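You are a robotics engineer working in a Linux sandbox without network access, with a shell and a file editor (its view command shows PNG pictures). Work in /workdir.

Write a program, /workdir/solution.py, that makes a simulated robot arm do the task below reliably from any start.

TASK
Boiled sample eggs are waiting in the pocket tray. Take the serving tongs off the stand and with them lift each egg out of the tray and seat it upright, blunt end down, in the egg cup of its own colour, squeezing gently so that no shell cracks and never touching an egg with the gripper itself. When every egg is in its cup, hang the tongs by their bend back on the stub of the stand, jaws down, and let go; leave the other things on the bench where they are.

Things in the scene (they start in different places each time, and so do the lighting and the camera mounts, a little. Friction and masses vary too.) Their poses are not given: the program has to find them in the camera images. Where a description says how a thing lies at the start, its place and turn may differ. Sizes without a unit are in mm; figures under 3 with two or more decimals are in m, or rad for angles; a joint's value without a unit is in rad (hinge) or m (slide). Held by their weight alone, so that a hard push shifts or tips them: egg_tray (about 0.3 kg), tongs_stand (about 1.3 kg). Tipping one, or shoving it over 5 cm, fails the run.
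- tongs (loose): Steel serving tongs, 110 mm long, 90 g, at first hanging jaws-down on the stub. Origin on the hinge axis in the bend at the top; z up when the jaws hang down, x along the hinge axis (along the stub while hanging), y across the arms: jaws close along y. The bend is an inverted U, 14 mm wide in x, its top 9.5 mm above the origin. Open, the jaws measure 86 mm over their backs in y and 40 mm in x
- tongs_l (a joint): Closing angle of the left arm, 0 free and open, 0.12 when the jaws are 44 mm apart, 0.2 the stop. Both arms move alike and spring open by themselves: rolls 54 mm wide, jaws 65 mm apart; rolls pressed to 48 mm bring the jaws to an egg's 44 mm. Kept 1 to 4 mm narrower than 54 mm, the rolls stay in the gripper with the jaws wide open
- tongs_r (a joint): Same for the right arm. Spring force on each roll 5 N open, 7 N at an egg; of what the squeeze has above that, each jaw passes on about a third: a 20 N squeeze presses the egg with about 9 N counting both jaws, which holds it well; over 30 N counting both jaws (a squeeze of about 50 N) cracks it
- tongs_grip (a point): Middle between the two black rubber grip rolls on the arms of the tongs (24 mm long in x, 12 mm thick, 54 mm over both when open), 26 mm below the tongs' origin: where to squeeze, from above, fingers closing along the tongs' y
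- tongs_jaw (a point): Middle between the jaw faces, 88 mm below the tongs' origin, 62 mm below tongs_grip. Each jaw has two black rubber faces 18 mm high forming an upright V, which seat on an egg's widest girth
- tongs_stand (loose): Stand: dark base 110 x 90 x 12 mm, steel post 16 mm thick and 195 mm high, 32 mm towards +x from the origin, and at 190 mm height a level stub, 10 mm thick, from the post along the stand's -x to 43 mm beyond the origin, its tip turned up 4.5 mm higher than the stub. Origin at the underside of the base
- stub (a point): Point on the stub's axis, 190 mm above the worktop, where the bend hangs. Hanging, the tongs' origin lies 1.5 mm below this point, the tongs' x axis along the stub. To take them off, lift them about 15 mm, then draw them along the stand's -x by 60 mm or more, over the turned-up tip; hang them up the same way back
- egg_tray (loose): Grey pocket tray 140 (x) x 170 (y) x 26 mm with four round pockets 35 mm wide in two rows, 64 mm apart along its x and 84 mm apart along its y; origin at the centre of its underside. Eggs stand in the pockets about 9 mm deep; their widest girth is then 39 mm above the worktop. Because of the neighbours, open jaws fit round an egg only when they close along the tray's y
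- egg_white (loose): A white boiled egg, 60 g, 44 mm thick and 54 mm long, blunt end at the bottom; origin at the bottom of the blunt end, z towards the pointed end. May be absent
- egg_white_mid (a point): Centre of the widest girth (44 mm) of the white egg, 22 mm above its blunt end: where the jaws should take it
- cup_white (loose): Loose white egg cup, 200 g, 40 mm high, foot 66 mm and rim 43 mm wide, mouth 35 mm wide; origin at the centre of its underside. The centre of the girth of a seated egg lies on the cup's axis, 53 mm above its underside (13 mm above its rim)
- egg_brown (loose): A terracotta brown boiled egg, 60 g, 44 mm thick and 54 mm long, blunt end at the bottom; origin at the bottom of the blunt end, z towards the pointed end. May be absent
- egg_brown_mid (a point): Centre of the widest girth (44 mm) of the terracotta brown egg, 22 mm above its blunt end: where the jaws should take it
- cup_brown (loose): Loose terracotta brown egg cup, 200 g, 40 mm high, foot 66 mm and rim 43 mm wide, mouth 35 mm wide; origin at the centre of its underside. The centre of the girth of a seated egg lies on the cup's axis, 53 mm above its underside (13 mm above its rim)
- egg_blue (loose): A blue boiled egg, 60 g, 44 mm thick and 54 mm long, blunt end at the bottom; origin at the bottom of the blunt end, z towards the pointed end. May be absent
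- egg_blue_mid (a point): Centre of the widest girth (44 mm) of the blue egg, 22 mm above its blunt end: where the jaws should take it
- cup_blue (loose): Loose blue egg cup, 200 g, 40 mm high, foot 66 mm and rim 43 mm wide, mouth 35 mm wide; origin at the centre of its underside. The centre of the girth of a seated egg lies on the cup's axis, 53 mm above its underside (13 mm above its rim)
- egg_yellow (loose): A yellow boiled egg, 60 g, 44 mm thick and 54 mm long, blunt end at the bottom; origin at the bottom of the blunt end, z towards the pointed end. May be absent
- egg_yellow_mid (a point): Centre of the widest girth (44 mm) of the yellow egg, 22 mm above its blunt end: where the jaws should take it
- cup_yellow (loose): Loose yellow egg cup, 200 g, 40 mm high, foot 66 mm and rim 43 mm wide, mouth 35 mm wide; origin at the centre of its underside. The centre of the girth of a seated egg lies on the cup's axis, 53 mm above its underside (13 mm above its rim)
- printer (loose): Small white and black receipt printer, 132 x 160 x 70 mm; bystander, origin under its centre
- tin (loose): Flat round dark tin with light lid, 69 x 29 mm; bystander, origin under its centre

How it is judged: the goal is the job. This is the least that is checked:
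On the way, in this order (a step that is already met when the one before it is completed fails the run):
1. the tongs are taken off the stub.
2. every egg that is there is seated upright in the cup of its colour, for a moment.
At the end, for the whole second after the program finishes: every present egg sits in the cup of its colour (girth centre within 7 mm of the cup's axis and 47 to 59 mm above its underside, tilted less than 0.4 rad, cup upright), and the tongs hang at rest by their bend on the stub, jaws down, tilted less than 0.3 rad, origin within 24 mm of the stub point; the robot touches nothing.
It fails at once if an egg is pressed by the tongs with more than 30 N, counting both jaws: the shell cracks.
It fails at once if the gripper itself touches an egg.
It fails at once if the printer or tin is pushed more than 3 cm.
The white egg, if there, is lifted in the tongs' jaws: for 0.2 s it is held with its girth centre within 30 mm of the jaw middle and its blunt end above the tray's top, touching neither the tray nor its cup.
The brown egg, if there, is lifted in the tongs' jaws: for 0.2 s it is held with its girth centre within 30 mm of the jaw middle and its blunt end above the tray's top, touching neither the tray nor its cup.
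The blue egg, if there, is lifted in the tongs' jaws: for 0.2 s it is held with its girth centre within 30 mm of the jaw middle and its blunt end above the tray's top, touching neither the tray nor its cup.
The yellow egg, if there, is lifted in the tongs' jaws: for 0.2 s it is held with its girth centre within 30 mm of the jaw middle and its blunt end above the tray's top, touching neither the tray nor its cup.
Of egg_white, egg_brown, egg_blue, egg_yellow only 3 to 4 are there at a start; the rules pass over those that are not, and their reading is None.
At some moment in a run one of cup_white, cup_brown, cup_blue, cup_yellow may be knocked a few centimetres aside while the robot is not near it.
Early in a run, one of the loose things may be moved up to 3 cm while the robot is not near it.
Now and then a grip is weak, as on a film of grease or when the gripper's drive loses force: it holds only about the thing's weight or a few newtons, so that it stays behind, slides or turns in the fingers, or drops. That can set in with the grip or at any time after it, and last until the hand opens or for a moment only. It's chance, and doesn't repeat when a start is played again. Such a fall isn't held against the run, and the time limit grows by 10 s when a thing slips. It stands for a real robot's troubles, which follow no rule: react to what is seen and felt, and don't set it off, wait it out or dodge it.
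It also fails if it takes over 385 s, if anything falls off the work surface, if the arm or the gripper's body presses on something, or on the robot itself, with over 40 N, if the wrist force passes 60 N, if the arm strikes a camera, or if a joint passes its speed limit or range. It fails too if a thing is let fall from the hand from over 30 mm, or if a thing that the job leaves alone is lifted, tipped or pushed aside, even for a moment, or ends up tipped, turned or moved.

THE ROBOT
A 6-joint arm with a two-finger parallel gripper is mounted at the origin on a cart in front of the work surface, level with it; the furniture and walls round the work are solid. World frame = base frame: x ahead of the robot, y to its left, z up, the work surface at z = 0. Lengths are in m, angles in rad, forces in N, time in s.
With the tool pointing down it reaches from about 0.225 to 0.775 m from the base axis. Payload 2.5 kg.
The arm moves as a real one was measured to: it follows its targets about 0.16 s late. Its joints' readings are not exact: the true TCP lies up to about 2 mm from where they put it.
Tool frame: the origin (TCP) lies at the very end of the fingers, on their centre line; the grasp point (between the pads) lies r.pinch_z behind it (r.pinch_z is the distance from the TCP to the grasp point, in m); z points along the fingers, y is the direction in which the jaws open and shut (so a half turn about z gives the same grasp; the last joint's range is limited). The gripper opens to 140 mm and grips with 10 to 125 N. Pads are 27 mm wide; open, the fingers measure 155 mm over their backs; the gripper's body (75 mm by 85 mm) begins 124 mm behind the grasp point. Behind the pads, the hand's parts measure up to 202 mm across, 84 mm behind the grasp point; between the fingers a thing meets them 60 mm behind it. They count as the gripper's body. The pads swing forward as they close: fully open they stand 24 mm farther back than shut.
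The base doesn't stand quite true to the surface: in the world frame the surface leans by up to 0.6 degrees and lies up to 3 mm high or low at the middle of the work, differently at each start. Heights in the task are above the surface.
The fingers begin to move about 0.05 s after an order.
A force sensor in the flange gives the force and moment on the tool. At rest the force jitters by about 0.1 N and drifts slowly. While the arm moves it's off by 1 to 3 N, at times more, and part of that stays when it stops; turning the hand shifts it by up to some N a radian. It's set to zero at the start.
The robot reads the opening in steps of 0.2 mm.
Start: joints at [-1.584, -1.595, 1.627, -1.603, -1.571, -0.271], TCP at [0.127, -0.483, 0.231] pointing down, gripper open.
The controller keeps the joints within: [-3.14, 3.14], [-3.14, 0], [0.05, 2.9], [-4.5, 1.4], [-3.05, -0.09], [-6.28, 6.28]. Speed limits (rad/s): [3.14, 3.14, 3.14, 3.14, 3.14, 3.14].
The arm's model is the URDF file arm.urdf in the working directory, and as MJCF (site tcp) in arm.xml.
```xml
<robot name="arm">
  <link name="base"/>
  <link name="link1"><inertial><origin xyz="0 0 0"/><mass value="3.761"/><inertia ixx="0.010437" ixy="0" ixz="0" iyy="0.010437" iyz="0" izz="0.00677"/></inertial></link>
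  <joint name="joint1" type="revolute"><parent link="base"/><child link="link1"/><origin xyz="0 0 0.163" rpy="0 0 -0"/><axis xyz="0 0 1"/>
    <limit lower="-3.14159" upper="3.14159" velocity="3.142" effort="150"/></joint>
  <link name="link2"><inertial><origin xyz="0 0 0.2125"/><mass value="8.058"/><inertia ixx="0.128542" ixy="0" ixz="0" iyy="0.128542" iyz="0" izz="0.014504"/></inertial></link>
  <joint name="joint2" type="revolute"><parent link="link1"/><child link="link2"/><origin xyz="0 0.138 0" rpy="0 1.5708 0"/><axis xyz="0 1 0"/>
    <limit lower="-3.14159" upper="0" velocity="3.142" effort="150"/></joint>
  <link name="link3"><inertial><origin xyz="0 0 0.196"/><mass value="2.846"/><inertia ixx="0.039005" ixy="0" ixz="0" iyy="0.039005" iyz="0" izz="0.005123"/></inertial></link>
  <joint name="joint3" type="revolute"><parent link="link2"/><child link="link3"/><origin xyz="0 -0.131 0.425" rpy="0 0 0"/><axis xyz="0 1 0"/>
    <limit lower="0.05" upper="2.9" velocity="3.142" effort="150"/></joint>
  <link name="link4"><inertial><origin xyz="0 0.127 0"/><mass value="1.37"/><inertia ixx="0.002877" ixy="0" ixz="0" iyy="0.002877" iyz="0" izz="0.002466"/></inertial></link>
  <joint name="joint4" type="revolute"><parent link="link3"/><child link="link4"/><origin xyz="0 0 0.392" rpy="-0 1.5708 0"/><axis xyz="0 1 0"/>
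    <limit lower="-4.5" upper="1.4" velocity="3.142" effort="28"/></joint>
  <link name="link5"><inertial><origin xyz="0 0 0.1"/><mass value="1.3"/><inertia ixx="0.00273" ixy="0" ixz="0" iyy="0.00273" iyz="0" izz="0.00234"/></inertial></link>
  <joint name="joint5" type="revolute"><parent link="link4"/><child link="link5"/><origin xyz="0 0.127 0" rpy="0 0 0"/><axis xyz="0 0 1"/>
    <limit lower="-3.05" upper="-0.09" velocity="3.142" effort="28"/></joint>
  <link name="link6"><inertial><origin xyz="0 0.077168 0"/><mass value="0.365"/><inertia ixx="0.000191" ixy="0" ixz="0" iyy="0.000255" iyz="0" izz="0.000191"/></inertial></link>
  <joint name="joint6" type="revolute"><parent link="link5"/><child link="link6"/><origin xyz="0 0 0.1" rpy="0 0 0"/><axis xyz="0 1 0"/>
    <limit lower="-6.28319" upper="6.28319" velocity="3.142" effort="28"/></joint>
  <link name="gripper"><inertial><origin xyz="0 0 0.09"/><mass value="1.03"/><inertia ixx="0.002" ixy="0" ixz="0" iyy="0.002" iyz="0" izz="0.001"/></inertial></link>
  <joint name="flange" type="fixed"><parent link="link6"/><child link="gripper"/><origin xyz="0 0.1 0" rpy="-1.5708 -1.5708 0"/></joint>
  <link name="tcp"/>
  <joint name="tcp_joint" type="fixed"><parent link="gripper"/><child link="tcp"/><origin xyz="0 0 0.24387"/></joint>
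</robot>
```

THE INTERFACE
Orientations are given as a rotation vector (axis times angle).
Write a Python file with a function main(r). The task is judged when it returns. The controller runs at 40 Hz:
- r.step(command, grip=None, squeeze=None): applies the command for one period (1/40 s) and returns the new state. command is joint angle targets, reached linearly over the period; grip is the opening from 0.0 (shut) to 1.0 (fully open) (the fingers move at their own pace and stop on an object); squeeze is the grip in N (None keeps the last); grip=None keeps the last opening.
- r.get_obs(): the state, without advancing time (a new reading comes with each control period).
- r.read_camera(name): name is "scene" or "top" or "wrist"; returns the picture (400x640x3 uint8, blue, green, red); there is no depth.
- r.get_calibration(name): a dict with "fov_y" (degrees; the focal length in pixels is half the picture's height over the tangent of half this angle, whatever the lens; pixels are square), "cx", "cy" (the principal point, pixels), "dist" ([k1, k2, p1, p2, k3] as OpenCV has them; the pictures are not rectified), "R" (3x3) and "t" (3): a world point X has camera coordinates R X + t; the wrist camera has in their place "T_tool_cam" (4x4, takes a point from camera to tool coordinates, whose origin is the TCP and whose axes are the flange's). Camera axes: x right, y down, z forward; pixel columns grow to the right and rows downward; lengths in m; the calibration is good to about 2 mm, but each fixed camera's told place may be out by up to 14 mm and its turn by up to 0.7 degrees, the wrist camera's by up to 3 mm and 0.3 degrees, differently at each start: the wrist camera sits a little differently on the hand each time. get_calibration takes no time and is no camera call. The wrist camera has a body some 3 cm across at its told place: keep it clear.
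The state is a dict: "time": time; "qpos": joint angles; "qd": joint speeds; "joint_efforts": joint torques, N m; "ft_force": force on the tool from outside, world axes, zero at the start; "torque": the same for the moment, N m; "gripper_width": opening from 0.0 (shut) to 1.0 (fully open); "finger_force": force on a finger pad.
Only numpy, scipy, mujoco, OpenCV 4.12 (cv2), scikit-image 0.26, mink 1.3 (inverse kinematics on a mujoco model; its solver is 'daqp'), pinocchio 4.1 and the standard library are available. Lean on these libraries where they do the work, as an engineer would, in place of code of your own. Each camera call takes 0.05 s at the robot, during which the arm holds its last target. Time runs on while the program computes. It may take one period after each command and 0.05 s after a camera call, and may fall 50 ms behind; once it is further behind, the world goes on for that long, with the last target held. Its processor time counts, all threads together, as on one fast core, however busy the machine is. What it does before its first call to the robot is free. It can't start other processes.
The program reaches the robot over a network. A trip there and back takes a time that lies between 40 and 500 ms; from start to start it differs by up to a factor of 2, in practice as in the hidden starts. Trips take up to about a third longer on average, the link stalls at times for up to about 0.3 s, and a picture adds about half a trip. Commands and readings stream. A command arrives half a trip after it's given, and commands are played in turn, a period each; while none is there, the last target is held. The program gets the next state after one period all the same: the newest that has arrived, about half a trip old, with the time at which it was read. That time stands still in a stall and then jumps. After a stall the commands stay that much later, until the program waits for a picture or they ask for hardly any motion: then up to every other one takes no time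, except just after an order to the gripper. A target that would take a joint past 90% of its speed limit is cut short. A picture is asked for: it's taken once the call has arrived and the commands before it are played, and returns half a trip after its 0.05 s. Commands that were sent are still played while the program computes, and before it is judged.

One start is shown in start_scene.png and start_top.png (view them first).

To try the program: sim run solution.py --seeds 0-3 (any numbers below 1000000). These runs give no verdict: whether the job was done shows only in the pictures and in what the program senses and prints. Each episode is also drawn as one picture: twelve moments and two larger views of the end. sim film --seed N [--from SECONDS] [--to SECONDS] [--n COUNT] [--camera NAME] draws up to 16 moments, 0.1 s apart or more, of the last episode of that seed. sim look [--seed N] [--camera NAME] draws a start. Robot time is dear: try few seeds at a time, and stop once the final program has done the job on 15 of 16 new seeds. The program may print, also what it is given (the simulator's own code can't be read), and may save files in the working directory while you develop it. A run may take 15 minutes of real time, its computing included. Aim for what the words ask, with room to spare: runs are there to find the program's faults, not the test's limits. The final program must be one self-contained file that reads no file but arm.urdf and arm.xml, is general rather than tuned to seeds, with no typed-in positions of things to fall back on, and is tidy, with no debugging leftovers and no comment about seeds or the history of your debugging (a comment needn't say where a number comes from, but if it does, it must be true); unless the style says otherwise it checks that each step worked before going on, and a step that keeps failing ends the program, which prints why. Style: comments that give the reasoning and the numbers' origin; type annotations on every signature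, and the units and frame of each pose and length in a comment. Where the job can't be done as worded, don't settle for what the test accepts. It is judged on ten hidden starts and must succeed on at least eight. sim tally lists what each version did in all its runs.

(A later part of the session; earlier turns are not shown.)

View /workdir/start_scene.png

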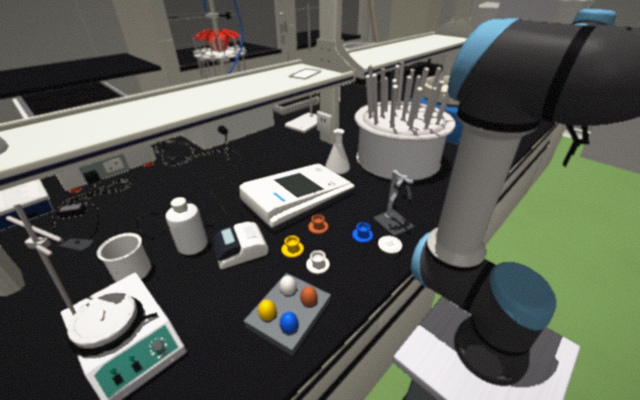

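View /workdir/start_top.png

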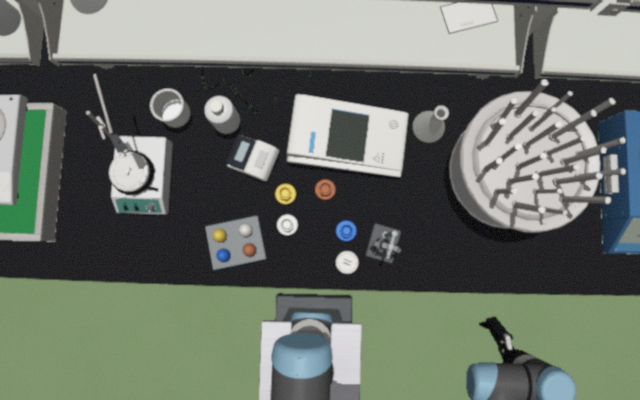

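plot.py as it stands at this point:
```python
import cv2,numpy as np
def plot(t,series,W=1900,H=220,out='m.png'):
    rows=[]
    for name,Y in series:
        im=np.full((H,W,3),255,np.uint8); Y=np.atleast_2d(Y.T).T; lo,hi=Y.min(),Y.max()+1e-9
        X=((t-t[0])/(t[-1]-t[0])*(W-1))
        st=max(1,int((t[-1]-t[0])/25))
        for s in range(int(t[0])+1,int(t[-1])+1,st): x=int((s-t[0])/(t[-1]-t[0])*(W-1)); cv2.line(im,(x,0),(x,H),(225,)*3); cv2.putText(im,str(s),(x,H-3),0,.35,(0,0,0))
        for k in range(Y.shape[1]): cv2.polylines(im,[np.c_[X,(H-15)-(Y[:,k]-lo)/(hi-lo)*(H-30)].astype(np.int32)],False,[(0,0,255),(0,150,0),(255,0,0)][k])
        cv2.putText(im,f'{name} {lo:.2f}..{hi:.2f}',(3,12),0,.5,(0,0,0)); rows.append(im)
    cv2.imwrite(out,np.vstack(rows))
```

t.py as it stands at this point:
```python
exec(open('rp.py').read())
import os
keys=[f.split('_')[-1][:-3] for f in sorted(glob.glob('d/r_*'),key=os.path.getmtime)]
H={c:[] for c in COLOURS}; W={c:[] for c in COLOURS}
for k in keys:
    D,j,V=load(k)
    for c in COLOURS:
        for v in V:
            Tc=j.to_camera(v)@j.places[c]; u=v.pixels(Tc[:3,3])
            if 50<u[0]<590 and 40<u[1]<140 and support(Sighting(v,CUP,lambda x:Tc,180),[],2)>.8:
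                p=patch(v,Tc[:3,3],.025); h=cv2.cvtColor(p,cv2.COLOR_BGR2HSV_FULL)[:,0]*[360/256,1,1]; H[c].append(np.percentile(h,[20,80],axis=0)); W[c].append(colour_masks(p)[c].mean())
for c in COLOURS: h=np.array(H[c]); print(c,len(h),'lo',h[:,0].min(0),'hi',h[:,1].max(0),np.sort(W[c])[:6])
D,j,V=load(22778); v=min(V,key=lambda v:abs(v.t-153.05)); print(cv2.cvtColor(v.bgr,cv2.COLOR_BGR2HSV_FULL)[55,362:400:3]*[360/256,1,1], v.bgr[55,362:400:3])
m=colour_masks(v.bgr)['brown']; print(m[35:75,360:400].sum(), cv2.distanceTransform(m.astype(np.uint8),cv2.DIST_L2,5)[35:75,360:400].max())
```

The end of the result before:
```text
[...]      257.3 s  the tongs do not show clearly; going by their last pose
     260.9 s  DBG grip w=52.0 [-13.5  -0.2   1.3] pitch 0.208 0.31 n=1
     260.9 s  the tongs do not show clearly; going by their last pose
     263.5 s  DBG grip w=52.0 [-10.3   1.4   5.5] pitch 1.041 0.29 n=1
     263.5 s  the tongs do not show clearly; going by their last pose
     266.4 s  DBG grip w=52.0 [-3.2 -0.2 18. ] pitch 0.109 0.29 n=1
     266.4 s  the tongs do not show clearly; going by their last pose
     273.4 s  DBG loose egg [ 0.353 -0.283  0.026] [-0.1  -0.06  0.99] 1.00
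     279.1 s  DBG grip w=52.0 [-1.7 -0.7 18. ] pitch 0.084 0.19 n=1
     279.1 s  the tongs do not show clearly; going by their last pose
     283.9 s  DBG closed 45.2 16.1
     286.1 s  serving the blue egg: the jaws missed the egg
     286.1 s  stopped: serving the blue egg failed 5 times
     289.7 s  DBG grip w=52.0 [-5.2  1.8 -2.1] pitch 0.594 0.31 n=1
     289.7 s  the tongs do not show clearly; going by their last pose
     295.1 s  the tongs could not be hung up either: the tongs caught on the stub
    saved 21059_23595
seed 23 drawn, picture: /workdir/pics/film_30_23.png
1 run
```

```bash
cd /workdir; cat > t.py <<'E'
exec(open('rp.py').read())
D,j,V=load(23595); out=[min(V,key=lambda v:abs(v.t-t)).bgr for t in (76,97,119,147,176,195,201,204.9,221,227,257,289.7)]
mont(out,3,.7)
L=D['log']; m=(L[:,0]>198)&(L[:,0]<216)
from plot import plot
plot(L[m,0],[('z',np.array([j.arm.forward(l[1:7])[2,3] for l in L[m]])),('f',L[m,13:16]),('w',L[m,16]),('ff',L[m,17])],out='m2.png')
E
python t.py
```

View /workdir/m.png

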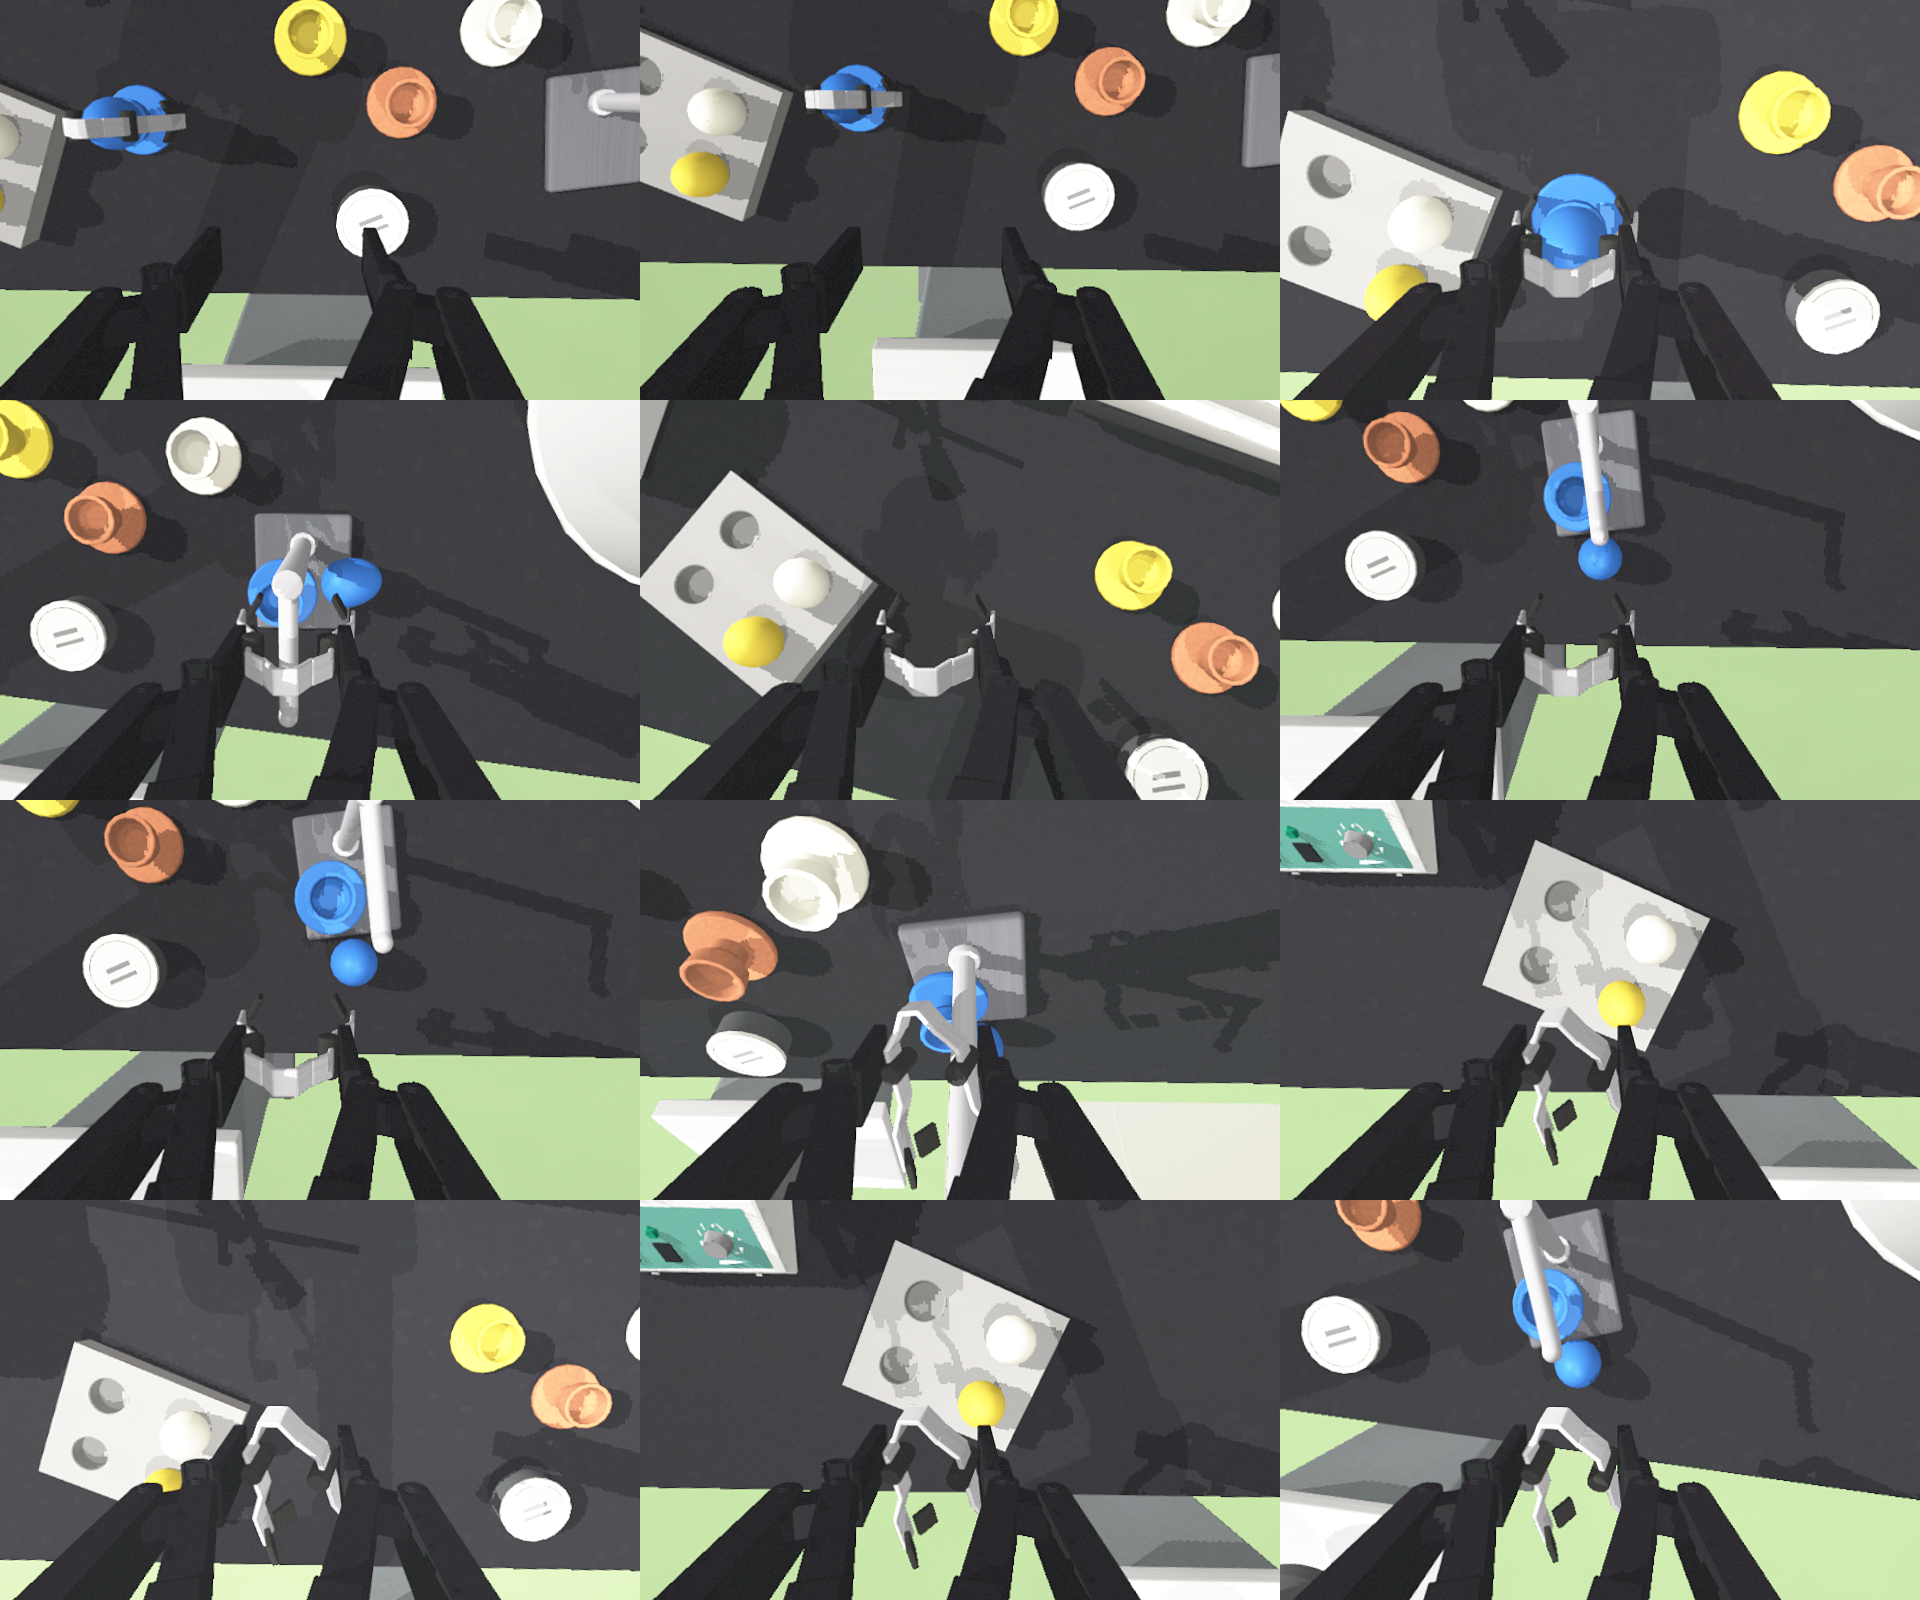

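```bash
cd /workdir; cat > t.py <<'E'
exec(open('rp.py').read())
D,j,V=load(23595); L=D['log']; print(L[(L[:,0]>112.5)&(L[:,0]<119)][::10][:,[0,15,16,17,18]])
E
python t.py; sed -n '/^# -* job/,$p' solution.py
```

```text
[[112.508  -0.202  64.071   0.     64.   ]
 [112.725  -0.167  64.071   0.     64.   ]
 [112.975   0.026  64.071   0.     64.   ]
 [113.25    0.277  64.071   0.     64.   ]
 [113.517   0.028  64.071   0.     64.   ]
 [113.775  -0.087  64.071   0.     64.   ]
 [114.017  -0.144  64.071   0.     64.   ]
 [114.258  -0.039  64.071   0.     64.   ]
 [114.5    -0.658  64.071   0.     58.   ]
 [114.775  -0.405  58.023   0.     58.   ]
 [115.017  -0.199  58.023   0.     54.769]
 [115.258  -0.054  56.7     0.     52.   ]
 [115.5     3.643  52.92   19.534  52.   ]
 [116.258   3.052  52.92   19.817  52.   ]
 [116.517   2.861  52.92   19.814  52.   ]
 [116.75   -3.668  52.92   20.306  52.   ]
 [117.     -4.437  52.92   20.307  52.   ]
 [117.233  -4.61   52.92   20.308  52.   ]
 [117.492  -3.851  52.92   20.308  52.   ]
 [117.75   -4.247  52.92   20.308  52.   ]
 [118.008  -4.369  52.92   20.308  52.   ]
 [118.217  -3.944  52.92   20.308  52.   ]
 [118.483  -4.445  52.92   20.308  52.   ]]
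# --------------------------------------------------------------------- job

MODELS = {"tray": TRAY, "stand": STAND, **dict.fromkeys(COLOURS, CUP)}


def label(name: str) -> str:
    """What the tray, the stand or a cup is called in a message."""
    return f"{name} cup" if name in COLOURS else name


class Job:
    """What is known about the scene, and the steps of the task."""

    def __init__(self, robot: Any) -> None:
        self.robot = robot
        self.arm = Arm(robot)
        self.wrist = robot.get_calibration("wrist")
        self.eye = TOOL_TO_HAND @ np.array(self.wrist["T_tool_cam"])  # camera in the hand frame
        self.bench = np.eye(4)  # world pose of the worktop
        self.lane = (0.0, 0.0)  # m, world: the least and greatest y of the job's things
        self.places: dict[str, Array] = {}  # world poses of the tray, the stand and the cups
        # Grip frames in the hand frame. The rolls sit 2 mm below the pads' middle: with
        # the pads' ends over 21 mm past the rolls, these would press on the splayed arms.
        self.ideal_grip = pose(z=robot.pinch_z - 0.002)
        self.first_grip = self.grip = self.ideal_grip  # as gripped, and as last seen
        self.pockets: dict[str, list[int]] = {}  # where in the tray each egg may still be
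        self.present: set[str] = set()  # the eggs known to be there
        self.set_down: set[str] = set()  # the eggs that have been let go in their cups
        self.blocked: list[Array] = []  # world poses of the jaws that something was in the way of
        self.slipped = False  # whether the tongs have moved in the fingers since they were gripped

    def say(self, text: str) -> None:
        """Print a line of progress."""
        print(f"{self.arm.state['time']:6.1f} s  {text}")

    # ---- looking

    def look(self) -> View:
        """A wrist picture with the arm at rest."""
        self.arm.settle()
        picture = self.robot.read_camera("wrist")
        self.arm.step()
        return View(picture, self.wrist, self.arm.hand)

    def look_from_top(self) -> View:
        """A picture from the top camera."""
        calibration = self.robot.get_calibration("top")
        to_camera = np.eye(4)
        to_camera[:3, :3], to_camera[:3, 3] = calibration["R"], calibration["t"]
        return View(self.robot.read_camera("top"), calibration, np.linalg.inv(to_camera))

    def to_camera(self, view: View) -> Array:
        """The transform from the world to the wrist camera when it took this picture."""
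        return np.linalg.inv(view.mount @ self.eye)

    @property
    def last_row(self) -> float:
        """Last row (px) of the wrist picture that nothing in the hand can hide."""
        return JAW_ROW if self.arm.holding else FINGER_ROW

    def on_bench(self, T: Array) -> Array:
        """World pose of a thing standing on the worktop with T's x, y and heading."""
        x, y, _ = apply(np.linalg.inv(self.bench), T[:3, 3])
        return self.bench @ pose(x, y, yaw=yaw_of(T))

    def viewpoint(self, point: Array, height: float, yaw: float) -> Array:
        """World pose of the hand, TCP at `height` (m), that puts the camera above a world point.
        The camera stays among the job's things: tall lab equipment stands close on both sides."""
        y = np.clip(point[1], *self.lane)
        return pose(point[0], y, height, yaw=yaw) @ pose(-self.eye[0, 3], -self.eye[1, 3])

    def spot(self, name: str, view: View, guess: Array, radius: float,
             yaws: Sequence[float] = (0.0,), blinds: Sequence[Array] = ()) -> Array | None:
        """World pose of the tray, the stand or a cup within `radius` (m) of a guess, if this picture shows it."""
        model, guess, to_camera = MODELS[name].behind(list(blinds)), self.on_bench(guess), self.to_camera(view)
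        shifts = grid(span(radius, 0.004), span(radius, 0.004), [0]) @ self.bench[:3, :3].T
        best, best_support = None, 0.6
        for T in scan(view, model, view.mount @ self.eye, [guess @ pose(yaw=a) for a in yaws],
                      shifts, self.last_row):
            seen = Sighting(view, model, lambda x: to_camera @ T @ pose(*x[:3], yaw=x[3]), self.last_row)
            x, (share,) = fit([seen], [0.01, 0.01, 0.0005, 0.1])
            found = T @ pose(*x[:3], yaw=x[3])
            if share > best_support and (name not in COLOURS or colour_share(
                    view, (to_camera @ found)[:3, 3], 0.025, name) > 0.5):
                best, best_support = found, share
            if best_support > 0.85:
                break
        return best

    def locate(self, name: str, yaw: float = 0.0) -> View:
        """Measure the tray or a cup afresh from above: it may have been knocked aside."""
        radius, yaws = (0.04, span(0.3, 0.05)) if name == "tray" else (0.08, (0.0,))
        # Aiming 25 mm beyond the thing keeps the tongs further from the bench's front edge.
        height, beyond = self.carry_height, 0.025
        for _ in range(TRIES + 1):
            self.travel(self.viewpoint(self.places[name][:3, 3] + (beyond, 0, 0), height, yaw))
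            view = self.look()
            self.check_grip(view)
            found = self.spot(name, view, self.places[name], radius, yaws)
            if found is None:
                height, beyond, radius = OVER_STAND, beyond - 0.025, radius + 0.02
                continue
            moved = np.linalg.norm(found[:2, 3] - self.places[name][:2, 3])
            self.places[name] = found
            if moved < 0.015:
                return view
            self.say(f"the {label(name)} has moved {moved / MM:.0f} mm")
            height, beyond = self.carry_height, 0.025
        raise Failure(f"cannot find the {label(name)}")

    def survey(self) -> list[View]:
        """Find everything, then calibrate the wrist camera and the worktop on it."""
        rough = rough_places(self.look_from_top())
        for name, guesses in rough.items():
            if not guesses:
                raise Failure(f"the top camera shows no {label(name)}")
        ys = [guesses[0][1, 3] for guesses in rough.values()]
        self.lane = (min(ys) + 0.03, max(ys) - 0.03)  # inside the top camera's error
        self.arm.opening = FREE_FINGERS
        self.arm.move(raised(self.arm.target, OVER_STAND + 0.03 - self.arm.target[2, 3]))
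        # To the top camera the stand's plate looks alike at each quarter turn.
        turns = {"stand": [a + b for a in np.arange(4) * np.pi / 2 for b in span(0.21, 0.07)],
                 "tray": span(0.2, 0.05)}
        views: list[View] = []
        for name in ("stand", *sorted(COLOURS, key=lambda c: rough[c][0][1, 3]), "tray"):
            # How far (m) to the side of a guess the camera goes. A cup often shows in the
            # last picture already (None); the stand's post shows best from the side.
            asides = {"stand": (0.12, 0.0), "tray": (0.0, 0.08)}.get(name, (None, 0.0, 0.08))
            for guess, aside in itertools.product(rough[name], asides):
                if aside is not None:
                    inwards = (0, aside * np.sign(np.mean(self.lane) - guess[1, 3]), 0)
                    self.arm.move(self.viewpoint(guess[:3, 3] + inwards, OVER_STAND, 0.0), 0.45)
                    views.append(self.look())
                elif not self.well_in_view(views[-1], guess):
                    continue
                found = self.spot(name, views[-1], guess, 0.056, turns.get(name, (0.0,)))
                if found is not None and name == "stand":
                    found = self.orient_stand(views[-1], found)
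                if found is not None:
                    self.places[name] = found
                    break
            else:
                raise Failure(f"cannot find the {label(name)}")
        # A half turn of the hand reverses the camera's mounting error, and two
        # heights tell its shift from its turn.
        ys = [T[1, 3] for T in self.places.values()]
        self.lane = (min(ys), max(ys))
        tray = self.places["tray"][:3, 3]
        cups = np.mean([self.places[c][:3, 3] for c in COLOURS], axis=0)
        for point, height, yaw in ((tray, 0.2, 0), (tray, 0.2, -1.5), (tray, 0.2, -3.0),
                                   (cups, OVER_STAND + 0.04, -3.0), (cups, OVER_STAND, -1.5)):
            self.arm.move(self.viewpoint(point, height, yaw), 0.45)
            views.append(self.look())
        self.calibrate(views)
        return views

    def orient_stand(self, view: View, stand: Array) -> Array | None:
        """The stand's plate looks the same half turned: the world pose that also fits its post and stub."""
        steel = Model(STAND_STEEL, on_black=False).behind(tongs_model(ROLLS_OPEN).moved(HANGING).light)
        poses = [stand, stand @ pose(2 * BASE_X, yaw=np.pi)]
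        shares = [self.refine([view], steel, T, [0.003] * 3 + [0.005] * 3)[0] for T in poses]
        return poses[int(np.argmax(shares))] if max(shares) > 0.5 else None

    def well_in_view(self, view: View, T: Array) -> bool:
        """Whether a world pose lies well inside the unhidden part of a wrist picture."""
        column, row = view.pixels((self.to_camera(view) @ T)[:3, 3])
        return 70 < column < 570 and 40 < row < self.last_row - 40

    def calibrate(self, views: Sequence[View]) -> None:
        """Fit the camera's mount, the worktop and the things' places to all pictures at once."""
        names, middle = list(self.places), pose(*np.mean([T[:2, 3] for T in self.places.values()], axis=0))
        pairs = [(view, name) for view in views for name in names if self.well_in_view(view, self.places[name])]
        flat = {name: np.linalg.inv(middle) @ self.on_bench(T) for name, T in self.places.items()}

        def bench(x: Array) -> Array:
            """World pose of the worktop's middle."""
            return middle @ nudge(np.r_[0, 0, x[6:9], 0])

        def place(x: Array, name: str) -> Array:
            """World pose of a thing."""
            dx, dy, turn = x[9 + 3 * names.index(name):][:3]
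            return bench(x) @ flat[name] @ nudge(np.array([dx, dy, 0, 0, 0, turn]))

        sightings = [Sighting(view, MODELS[name], lambda x, view=view, name=name:
                              np.linalg.inv(view.mount @ self.eye @ nudge(x[:6])) @ place(x, name), FINGER_ROW)
                     for view, name in pairs]
        # Spreads from the task's bounds: camera 3 mm and 0.3 degrees, worktop 3 mm and 0.6 degrees.
        spread = [0.002, 0.002, 0.001, 0.004, 0.004, 0.004, 0.002, 0.005, 0.005] + [0.01, 0.01, 0.03] * len(names)
        x, supports = fit(sightings, spread, (12, 8, 4, 2))
        if min(supports) < 0.5:  # a thing was moved meanwhile: leave those sightings out
            sightings = [sighting for sighting, share in zip(sightings, supports) if share >= 0.5]
            if len(sightings) < len(views):
                raise Failure("the wrist pictures do not agree with each other")
            x, _ = fit(sightings, spread, (12, 8, 4, 2))
        self.places = {name: place(x, name) for name in names}
        self.eye, self.bench = self.eye @ nudge(x[:6]), bench(x)

    def find_eggs(self, views: Sequence[View]) -> dict[str, list[int]]:
        """The pockets in which each egg may be, the likeliest first, from the survey's pictures."""
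        tray = self.places["tray"]
        # The tray may have been moved during the survey: use the pictures that show it at this pose.
        views = [view for view in views if self.well_in_view(view, tray)
                 and self.refine([view], TRAY, tray, [0.001] * 6, (2,))[0] > 0.6]
        if not views:
            raise Failure("no picture shows the tray where it was measured")
        patches = [[patch(view, apply(self.to_camera(view) @ tray, (x, y, GIRTH_IN_TRAY + 0.01)), 0.012)
                    for view in views] for x, y in POCKETS]
        eggs = {}
        for colour in COLOURS[1:]:
            shares = [np.mean([colour_masks(p)[colour].mean() for p in pocket]) for pocket in patches]
            if max(shares) > 0.5:
                eggs[colour] = [int(np.argmax(shares))]
        if len(eggs) < 2:
            raise Failure("fewer than three eggs are to be seen in the tray")
        # In bright light the white egg looks much like an empty pocket, so the jaws will feel for it.
        others = [i for i in range(len(POCKETS)) if [i] not in eggs.values()]
        eggs["white"] = sorted(others, key=lambda i: -np.mean([p[..., 2].mean() for p in patches[i]]))
        return eggs

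    def fit_stand(self, views: Sequence[View]) -> bool:
        """Measure the stand in these pictures; False if they do not show it. One
        picture says little about its height and lean, which then stay as they were."""
        known = self.places["stand"]
        stand = self.spot("stand", views[0], known, 0.04, span(0.28, 0.07))
        if stand is None:
            return False
        stand = self.on_bench(stand) @ np.linalg.inv(self.on_bench(known)) @ known
        model = STAND if self.arm.holding else STAND.behind(tongs_model(ROLLS_OPEN).moved(HANGING).light)
        upright = (0.002, 0.005, 0.005) if len(views) > 1 else (1e-4, 1e-3, 1e-3)
        x, supports = fit([Sighting(view, model, lambda x, view=view: self.to_camera(view) @ stand @ nudge(x),
                                    self.last_row) for view in views], [0.005, 0.005, *upright, 0.05])
        self.places["stand"] = stand @ nudge(x)
        return min(supports) > 0.55

    def hanging_tongs(self) -> Array | None:
        """World pose of the tongs' grip frame if they hang on the stub. The stand is seen
        from the cups' side, where the stub shows against the black bench, and from above."""
        for _ in range(TRIES):
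            stand, views = self.places["stand"], []
            for side in (0.1 * np.sign(np.mean(self.lane) - stand[1, 3]), 0.0):
                self.travel(self.viewpoint(stand[:3, 3] + (0, side, 0), EMPTY_OVER_STAND, yaw_of(stand)))
                views.append(self.look())
            if self.fit_stand(views):
< truncated lines 267-505 >
...w=yaw) @ pose(z=-depth)
            above = raised(hand, 0.04)
            if self.arm.can_reach(above) and self.stand_clearance(hand) > 0.005:
                break
        else:
            raise Failure("the dropped tongs lie where the hand cannot take them")
        self.arm.set_opening(ROLLS_OPEN + 0.010)
        self.travel(raised(above, self.carry_height - above[2, 3]))
        self.arm.move(above, 0.1)
        # Anything may lie beside the tongs, and the bare fingers are stiff: feel the way down.
        self.arm.lower_until_touch(0.04)
        if self.arm.target[2, 3] > hand[2, 3] + 0.004:
            raise Setback("the fingers met something on the way down to the tongs")
        self.grip_rolls(pose(z=depth, pitch=lean - pitch))
        self.slipped, self.arm.acceleration = True, GENTLE
        self.arm.move(raised(hand, 0.06), 0.06)
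        self.check_grip(self.look())
        self.say("dropped tongs picked up")

    def take_tongs(self) -> None:
        """Grip the hanging tongs by their rolls and draw them off the stub."""
        hanging = self.hanging_tongs()
        if hanging is None:
            self.rescue_tongs()
            return
        hand = pose(*hanging[:3, 3], yaw=yaw_of(self.places["stand"])) @ np.linalg.inv(self.ideal_grip)
        self.arm.move(raised(hand, 0.075))
        try:
            if not self.arm.move(hand, 0.08, limit=8):
                raise Setback("the fingers met something on the way down to the tongs")
            self.grip_rolls(self.ideal_grip)
            # In two stages, so that tongs which stay behind are seen while still between the pads.
            for share in (0.5, 1.0):
                self.arm.move(raised(hand, share * UNHOOK_LIFT), 0.04)
                if self.check_grip(self.look()) or self.slipped:
                    self.arm.move(raised(hand, max(self.first_grip[2, 3] - self.grip[2, 3], 0)), 0.03)
                    raise Setback("the tongs slid in the fingers as they were lifted")
        except Setback:
            self.let_go()
            raise
        if not self.arm.move(self.arm.target @ pose(-UNHOOK_DRAW), 0.08, limit=6):
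            self.arm.move(raised(hand, UNHOOK_LIFT), 0.05)
            self.arm.lower_until_touch(UNHOOK_LIFT)
            self.let_go()
            raise Setback("the tongs caught on the stub")
        self.check_grip(self.look())
        self.say("tongs taken")

    def hang_tongs(self) -> None:
        """Thread the tongs on the stub, lower them on to it and let go."""
        self.arm.set_opening(OPEN_JAWS, 0.012)

        def hung(dx: float, dz: float) -> Array:
            """World pose of the hand with the tongs' hinge dx along the stub and dz above where
            it hangs (m). Tongs that sit askew are threaded so, and swing straight when let go."""
            skew = lean_of(self.grip) - np.clip(lean_of(self.grip), -BENCH_LEAN, BENCH_LEAN)
            hinge = self.places["stand"] @ HANGING @ pose(dx, 0, hinge_height(ROLLS_OPEN) + dz, pitch=skew)
            return hinge @ np.linalg.inv(self.grip @ pose(z=hinge_height(OPEN_JAWS)))

        # From here the whole stand shows above the jaws, even if it has been pushed 30 mm nearer.
        stand = self.places["stand"]
        self.travel(pose(*apply(stand, (-0.105, 0, 0))[:2], self.carry_height, yaw=yaw_of(stand)))
        view = self.look()
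        self.check_grip(view)
        if not self.fit_stand([view]):
            raise Setback("cannot make out the stand")
        self.arm.move(hung(-UNHOOK_DRAW, UNHOOK_LIFT), 0.15)
        if not self.arm.move(hung(0, UNHOOK_LIFT), 0.08, limit=5):
            self.arm.move(hung(-UNHOOK_DRAW, UNHOOK_LIFT), 0.08)
            raise Setback("the tongs caught on the stub")
        self.arm.move(hung(0, 0.005), 0.05)
        # With a weak grip the stub pushes the tongs up unfelt, but it shows that it bears them.
        if not self.arm.lower_until_touch(0.011) and not self.check_grip(self.look()):
            self.arm.move(hung(0, UNHOOK_LIFT), 0.05)
            self.arm.move(hung(-UNHOOK_DRAW, UNHOOK_LIFT), 0.08)
            raise Setback("the stub does not bear the tongs")
        self.let_go()
        self.say("tongs let go on the stub")

    def ready_tongs(self) -> None:
        """Have the tongs in a sound grip. One that has slipped is renewed by way of the stub."""
        for _ in range(TRIES + 1):
            if self.arm.holding and self.slipped:
                self.persist("hanging the tongs up", self.hang_tongs)
            if not self.arm.holding:
                self.persist("taking the tongs", self.take_tongs)
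            if self.arm.holding and not self.slipped:
                return
        raise Failure("the tongs keep slipping")

    # ---- the eggs

    @property
    def has_egg(self) -> bool:
        """Whether the shut jaws have stopped on an egg: the empty tongs only push back with some 8 N."""
        return self.arm.width > SHUT_JAWS + 0.001 and self.arm.state["finger_force"] > 0.65 * SQUEEZE

    def open_jaws(self, jaws: Array) -> None:
        """Open the jaws, which are at the given world pose, and draw them off the egg along their own axis."""
        self.arm.settle()
        self.arm.set_opening(OPEN_JAWS, 0.012)
        self.arm.move(pose(*0.05 * jaws[:3, 2]) @ self.arm.target, 0.1)

    def choose_jaws(self, view: View, options: Sequence[tuple[Array, float]]) -> Array:
        """From (world pose of the jaws, cost) pairs, the cheapest once the hand's
        distance from the stand and the free bench round the jaws are counted in."""
        backs = grid((-0.018, 0, 0.018), (-0.052, -0.043, 0.043, 0.052), (0, 0.05))  # of the jaws and fingers
        bench_level = np.percentile(view.level[:JAW_ROW], 40)

        def total(option: tuple[Array, float]) -> float:
            """The whole cost of one option."""
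            jaws, cost = option
            hand = jaws @ np.linalg.inv(self.jaws)
            under = apply(jaws, backs) * (1, 1, 0) + (0, 0, 0.03)
            crowded = np.mean(view.sample(view.pixels(apply(self.to_camera(view), under))[None], True) > bench_level + 0.7)
            clearance = min(self.stand_clearance(raised(hand, dz)) for dz in (0, 0.04, 0.08))
            tried = any(np.linalg.norm(T[:3, 3] - jaws[:3, 3]) < 0.015 and abs(T[:3, 1] @ jaws[:3, 1]) > 0.9
                        for T in self.blocked)
            return (cost + 2 * crowded + 200 * max(0.025 - clearance, 0) + 3 * tried
                    + 100 * (not self.arm.can_reach(raised(hand, 0.06))))

        return min(options, key=total)[0]

    def pick_egg(self, egg: Array, jaws: Array) -> Array | None:
        """Close the jaws at world pose `jaws` on the egg at world pose `egg`, and lift it a little.
        Returns the egg's pose in the jaws' frame, or None if they closed on nothing."""
        above = jaws @ pose(z=0.05) @ np.linalg.inv(self.jaws)
        self.travel(raised(above, self.carry_height - above[2, 3]))
        self.arm.move(above)
        self.check_grip(self.look())
        if self.slipped:
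            raise Setback("the grip on the tongs is not sound")
        hand = jaws @ np.linalg.inv(self.jaws)
        if not self.arm.move(hand, 0.07, limit=6):
            self.blocked.append(jaws)
            self.arm.move(above, 0.1)
            raise Setback("the jaws met something on the way down to the egg")
        self.arm.set_opening(SHUT_JAWS, 0.012)
        if self.arm.width < SHUT_JAWS + 0.001:
            self.open_jaws(jaws)
            return None
        # A short lift first: if the grip will not bear the egg's weight, the egg is still in its place.
        if self.has_egg:
            self.arm.move(raised(hand, 0.006), 0.03)
            self.check_grip(self.look())
        if self.slipped or not self.has_egg:
            self.slipped, self.arm.acceleration = True, GENTLE
            self.arm.move(hand, 0.03)
            self.open_jaws(jaws)
            raise Setback("the grip is too weak to lift the egg")
        return np.linalg.inv(jaws) @ egg

    def pick_from_pocket(self, colour: str) -> Array | None:
        """Lift an egg from its pocket. Returns its pose in the jaws' frame, or None if it is not there."""
        while self.pockets[colour]:
            self.locate("tray", yaw_of(self.places["tray"]))
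            egg = self.places["tray"] @ pose(*POCKETS[self.pockets[colour][0]], GIRTH_IN_TRAY)
            # Jaws that were stopped on their way here before show that the egg is not standing as it should.
            if not any(np.linalg.norm(T[:3, 3] - egg[:3, 3]) < 0.015 for T in self.blocked):
                held = self.pick_egg(egg, egg @ pose(z=GRIP_HIGH))
                if held is not None:
                    self.pockets[colour] = []
                    self.present.add(colour)
                    return held
            self.pockets[colour].pop(0)
        return None

    def pick_leaning(self, egg: Array) -> Array:
        """Lift an egg that leans or lies, at world pose `egg`. The jaws close across its axis and lean its
        way, so that leaning the other way at the cup rights it. Returns its pose in the jaws' frame."""
        limit = BENCH_LEAN if egg[2, 3] < 0.03 else CUP_LEAN
        on_tray = (np.abs(apply(np.linalg.inv(self.places["tray"]), egg[:3, 3])[:2]) < (0.07, 0.085)).all()
        # Turned by over 1 rad from the tray's axes, the jaws would meet the next egg.
        yaws = yaw_of(self.places["tray"]) + span(1.0, 0.125) if on_tray else span(np.pi / 2, np.pi / 24)
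        options = []
        for yaw, share in itertools.product(yaws, (1.0, 0.0)):
            seen = pose(yaw=-yaw) @ egg
            pitch = float(np.clip(lean_of(seen) / 2, -limit, limit))
            options.append((pose(*egg[:3, 3], pitch=share * pitch, yaw=yaw) @ pose(z=GRIP_HIGH),
                            4 * seen[1, 2] ** 2 + (1 - share) * abs(pitch) + 0.05 * abs(yaw)))
        self.travel(self.viewpoint(egg[:3, 3], self.carry_height, 0.0))
        held = self.pick_egg(egg, self.choose_jaws(self.look(), options))
        if held is None:
            raise Setback("the jaws missed the egg")
        return held

    def seat_egg(self, colour: str, held: Array) -> None:
        """Lower the egg (pose `held` in the jaws' frame) into its cup until the cup bears it, and open the jaws."""
        pitch = float(np.clip(-lean_of(held), -CUP_LEAN, CUP_LEAN))
        for _ in range(TRIES):
            view = self.locate(colour)
            cup = self.places[colour]
            jaws = self.choose_jaws(view, [
                (pose(*apply(cup, (0, 0, GIRTH_IN_CUP)), pitch=pitch, yaw=yaw) @ pose(*-held[:3, 3]), 0.2 * abs(yaw))
                for yaw in span(np.pi / 2, np.pi / 12)])
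            hover = raised(jaws, 0.04) @ np.linalg.inv(self.jaws)
            self.travel(raised(hover, self.carry_height - hover[2, 3]))
            self.arm.move(hover)
            view = self.look()
            self.check_grip(view)
            if not self.has_egg:
                self.slipped = True
                self.open_jaws(jaws)
                raise Setback("the egg fell out of the jaws")
            # The cup may have been knocked since the last look; the far side of its foot shows beyond the egg.
            foot = support(Sighting(view, CUP, lambda _: self.to_camera(view) @ cup, JAW_ROW), np.zeros(0), 2.5)
            if foot < 0.4 and tilt_of(hover) < 0.15:
                continue
            if self.arm.move(raised(jaws, 0.006) @ np.linalg.inv(self.jaws), 0.06, limit=6):
                break
            self.blocked.append(jaws)
            self.arm.move(hover, 0.1)
        else:
            raise Failure(f"cannot get the egg down to the {colour} cup")
        if not self.arm.lower_until_touch(0.011):
            self.say("the cup's support was not felt")
        self.set_down.add(colour)
        self.open_jaws(jaws)

    def serve(self, colour: str) -> None:
        """Get one egg upright into its cup from wherever it is by now, and see that it sits there."""
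        for _ in range(TRIES + 2):  # an egg that lay on its side takes two or three turns to right
            egg = self.egg_in_cup(colour) if colour in self.set_down else None
            if egg is not None and tilt_of(egg) < UPRIGHT:
                self.say(f"the {colour} egg sits in its cup, tilted {tilt_of(egg):.2f} rad")
                return
            self.ready_tongs()
            held = self.pick_from_pocket(colour)
            if held is None and colour not in self.present:
                self.say(f"there is no {colour} egg")
                return
            if held is None:
                held = self.pick_leaning(self.find_egg(colour) if egg is None else egg)
            self.seat_egg(colour, held)
        raise Failure(f"the {colour} egg will not sit upright in its cup")

    # ---- the whole task

    def persist(self, what: str, step: Callable[[], None], tries: int = TRIES) -> None:
        """Do a step, starting it again after a setback."""
        for _ in range(tries):
            try:
                return step()
            except Setback as setback:
                self.say(f"{what}: {setback}")
                if not self.arm.holding and self.arm.opening < FREE_FINGERS:
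                    self.let_go()
        raise Failure(f"{what} failed {tries} times")

    def put_tongs_away(self) -> None:
        """Hang the tongs up for good and see that they hang."""
        if self.arm.holding:
            self.hang_tongs()
        if self.hanging_tongs() is None:
            self.rescue_tongs()
            raise Setback("the tongs had fallen")

    def tidy_up(self) -> None:
        """After a failure, do not leave empty tongs in the hand."""
        if self.arm.holding and not self.has_egg:
            try:
                self.hang_tongs()
            except Failure as failure:
                self.say(f"the tongs could not be hung up either: {failure}")

    def run(self) -> None:
        """The whole task."""
        self.pockets = self.find_eggs(self.survey())
        # There are at least three eggs: unless three coloured ones were seen, the white one is there.
        self.present = set(self.pockets) - ({"white"} if len(self.pockets) == len(COLOURS) else set())
        for colour in self.pockets:
            self.persist(f"serving the {colour} egg", partial(self.serve, colour), TRIES + 2)
        # A knock or a drop may have upset an egg that was served earlier.
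        for colour in [colour for colour in self.pockets if colour in self.present][:-1]:
            self.persist(f"checking the {colour} egg", partial(self.serve, colour))
        self.persist("putting the tongs away", self.put_tongs_away)
        self.say("done: the eggs are in their cups and the tongs hang on the stub")


def main(r: Any) -> None:
    """Do the task, or print why it could not be done."""
    job = Job(r)
    try:
        job.run()
    except Failure as failure:
        job.say(f"stopped: {failure}")
        job.tidy_up()
```

```bash
cd /workdir; cat > t.py <<'E'
import pickle,cv2,numpy as np
D=pickle.load(open('d/p1_21059.pk','rb'))
a=D['shots'][0]['im'];b=D['shots'][1]['im']
cv2.imwrite('m.png',np.hstack([cv2.resize(a[50:250,80:300],None,fx=4,fy=4),cv2.resize(b[150:350,0:260],None,fx=4,fy=4)]))
E
python t.py
```

View /workdir/m.png

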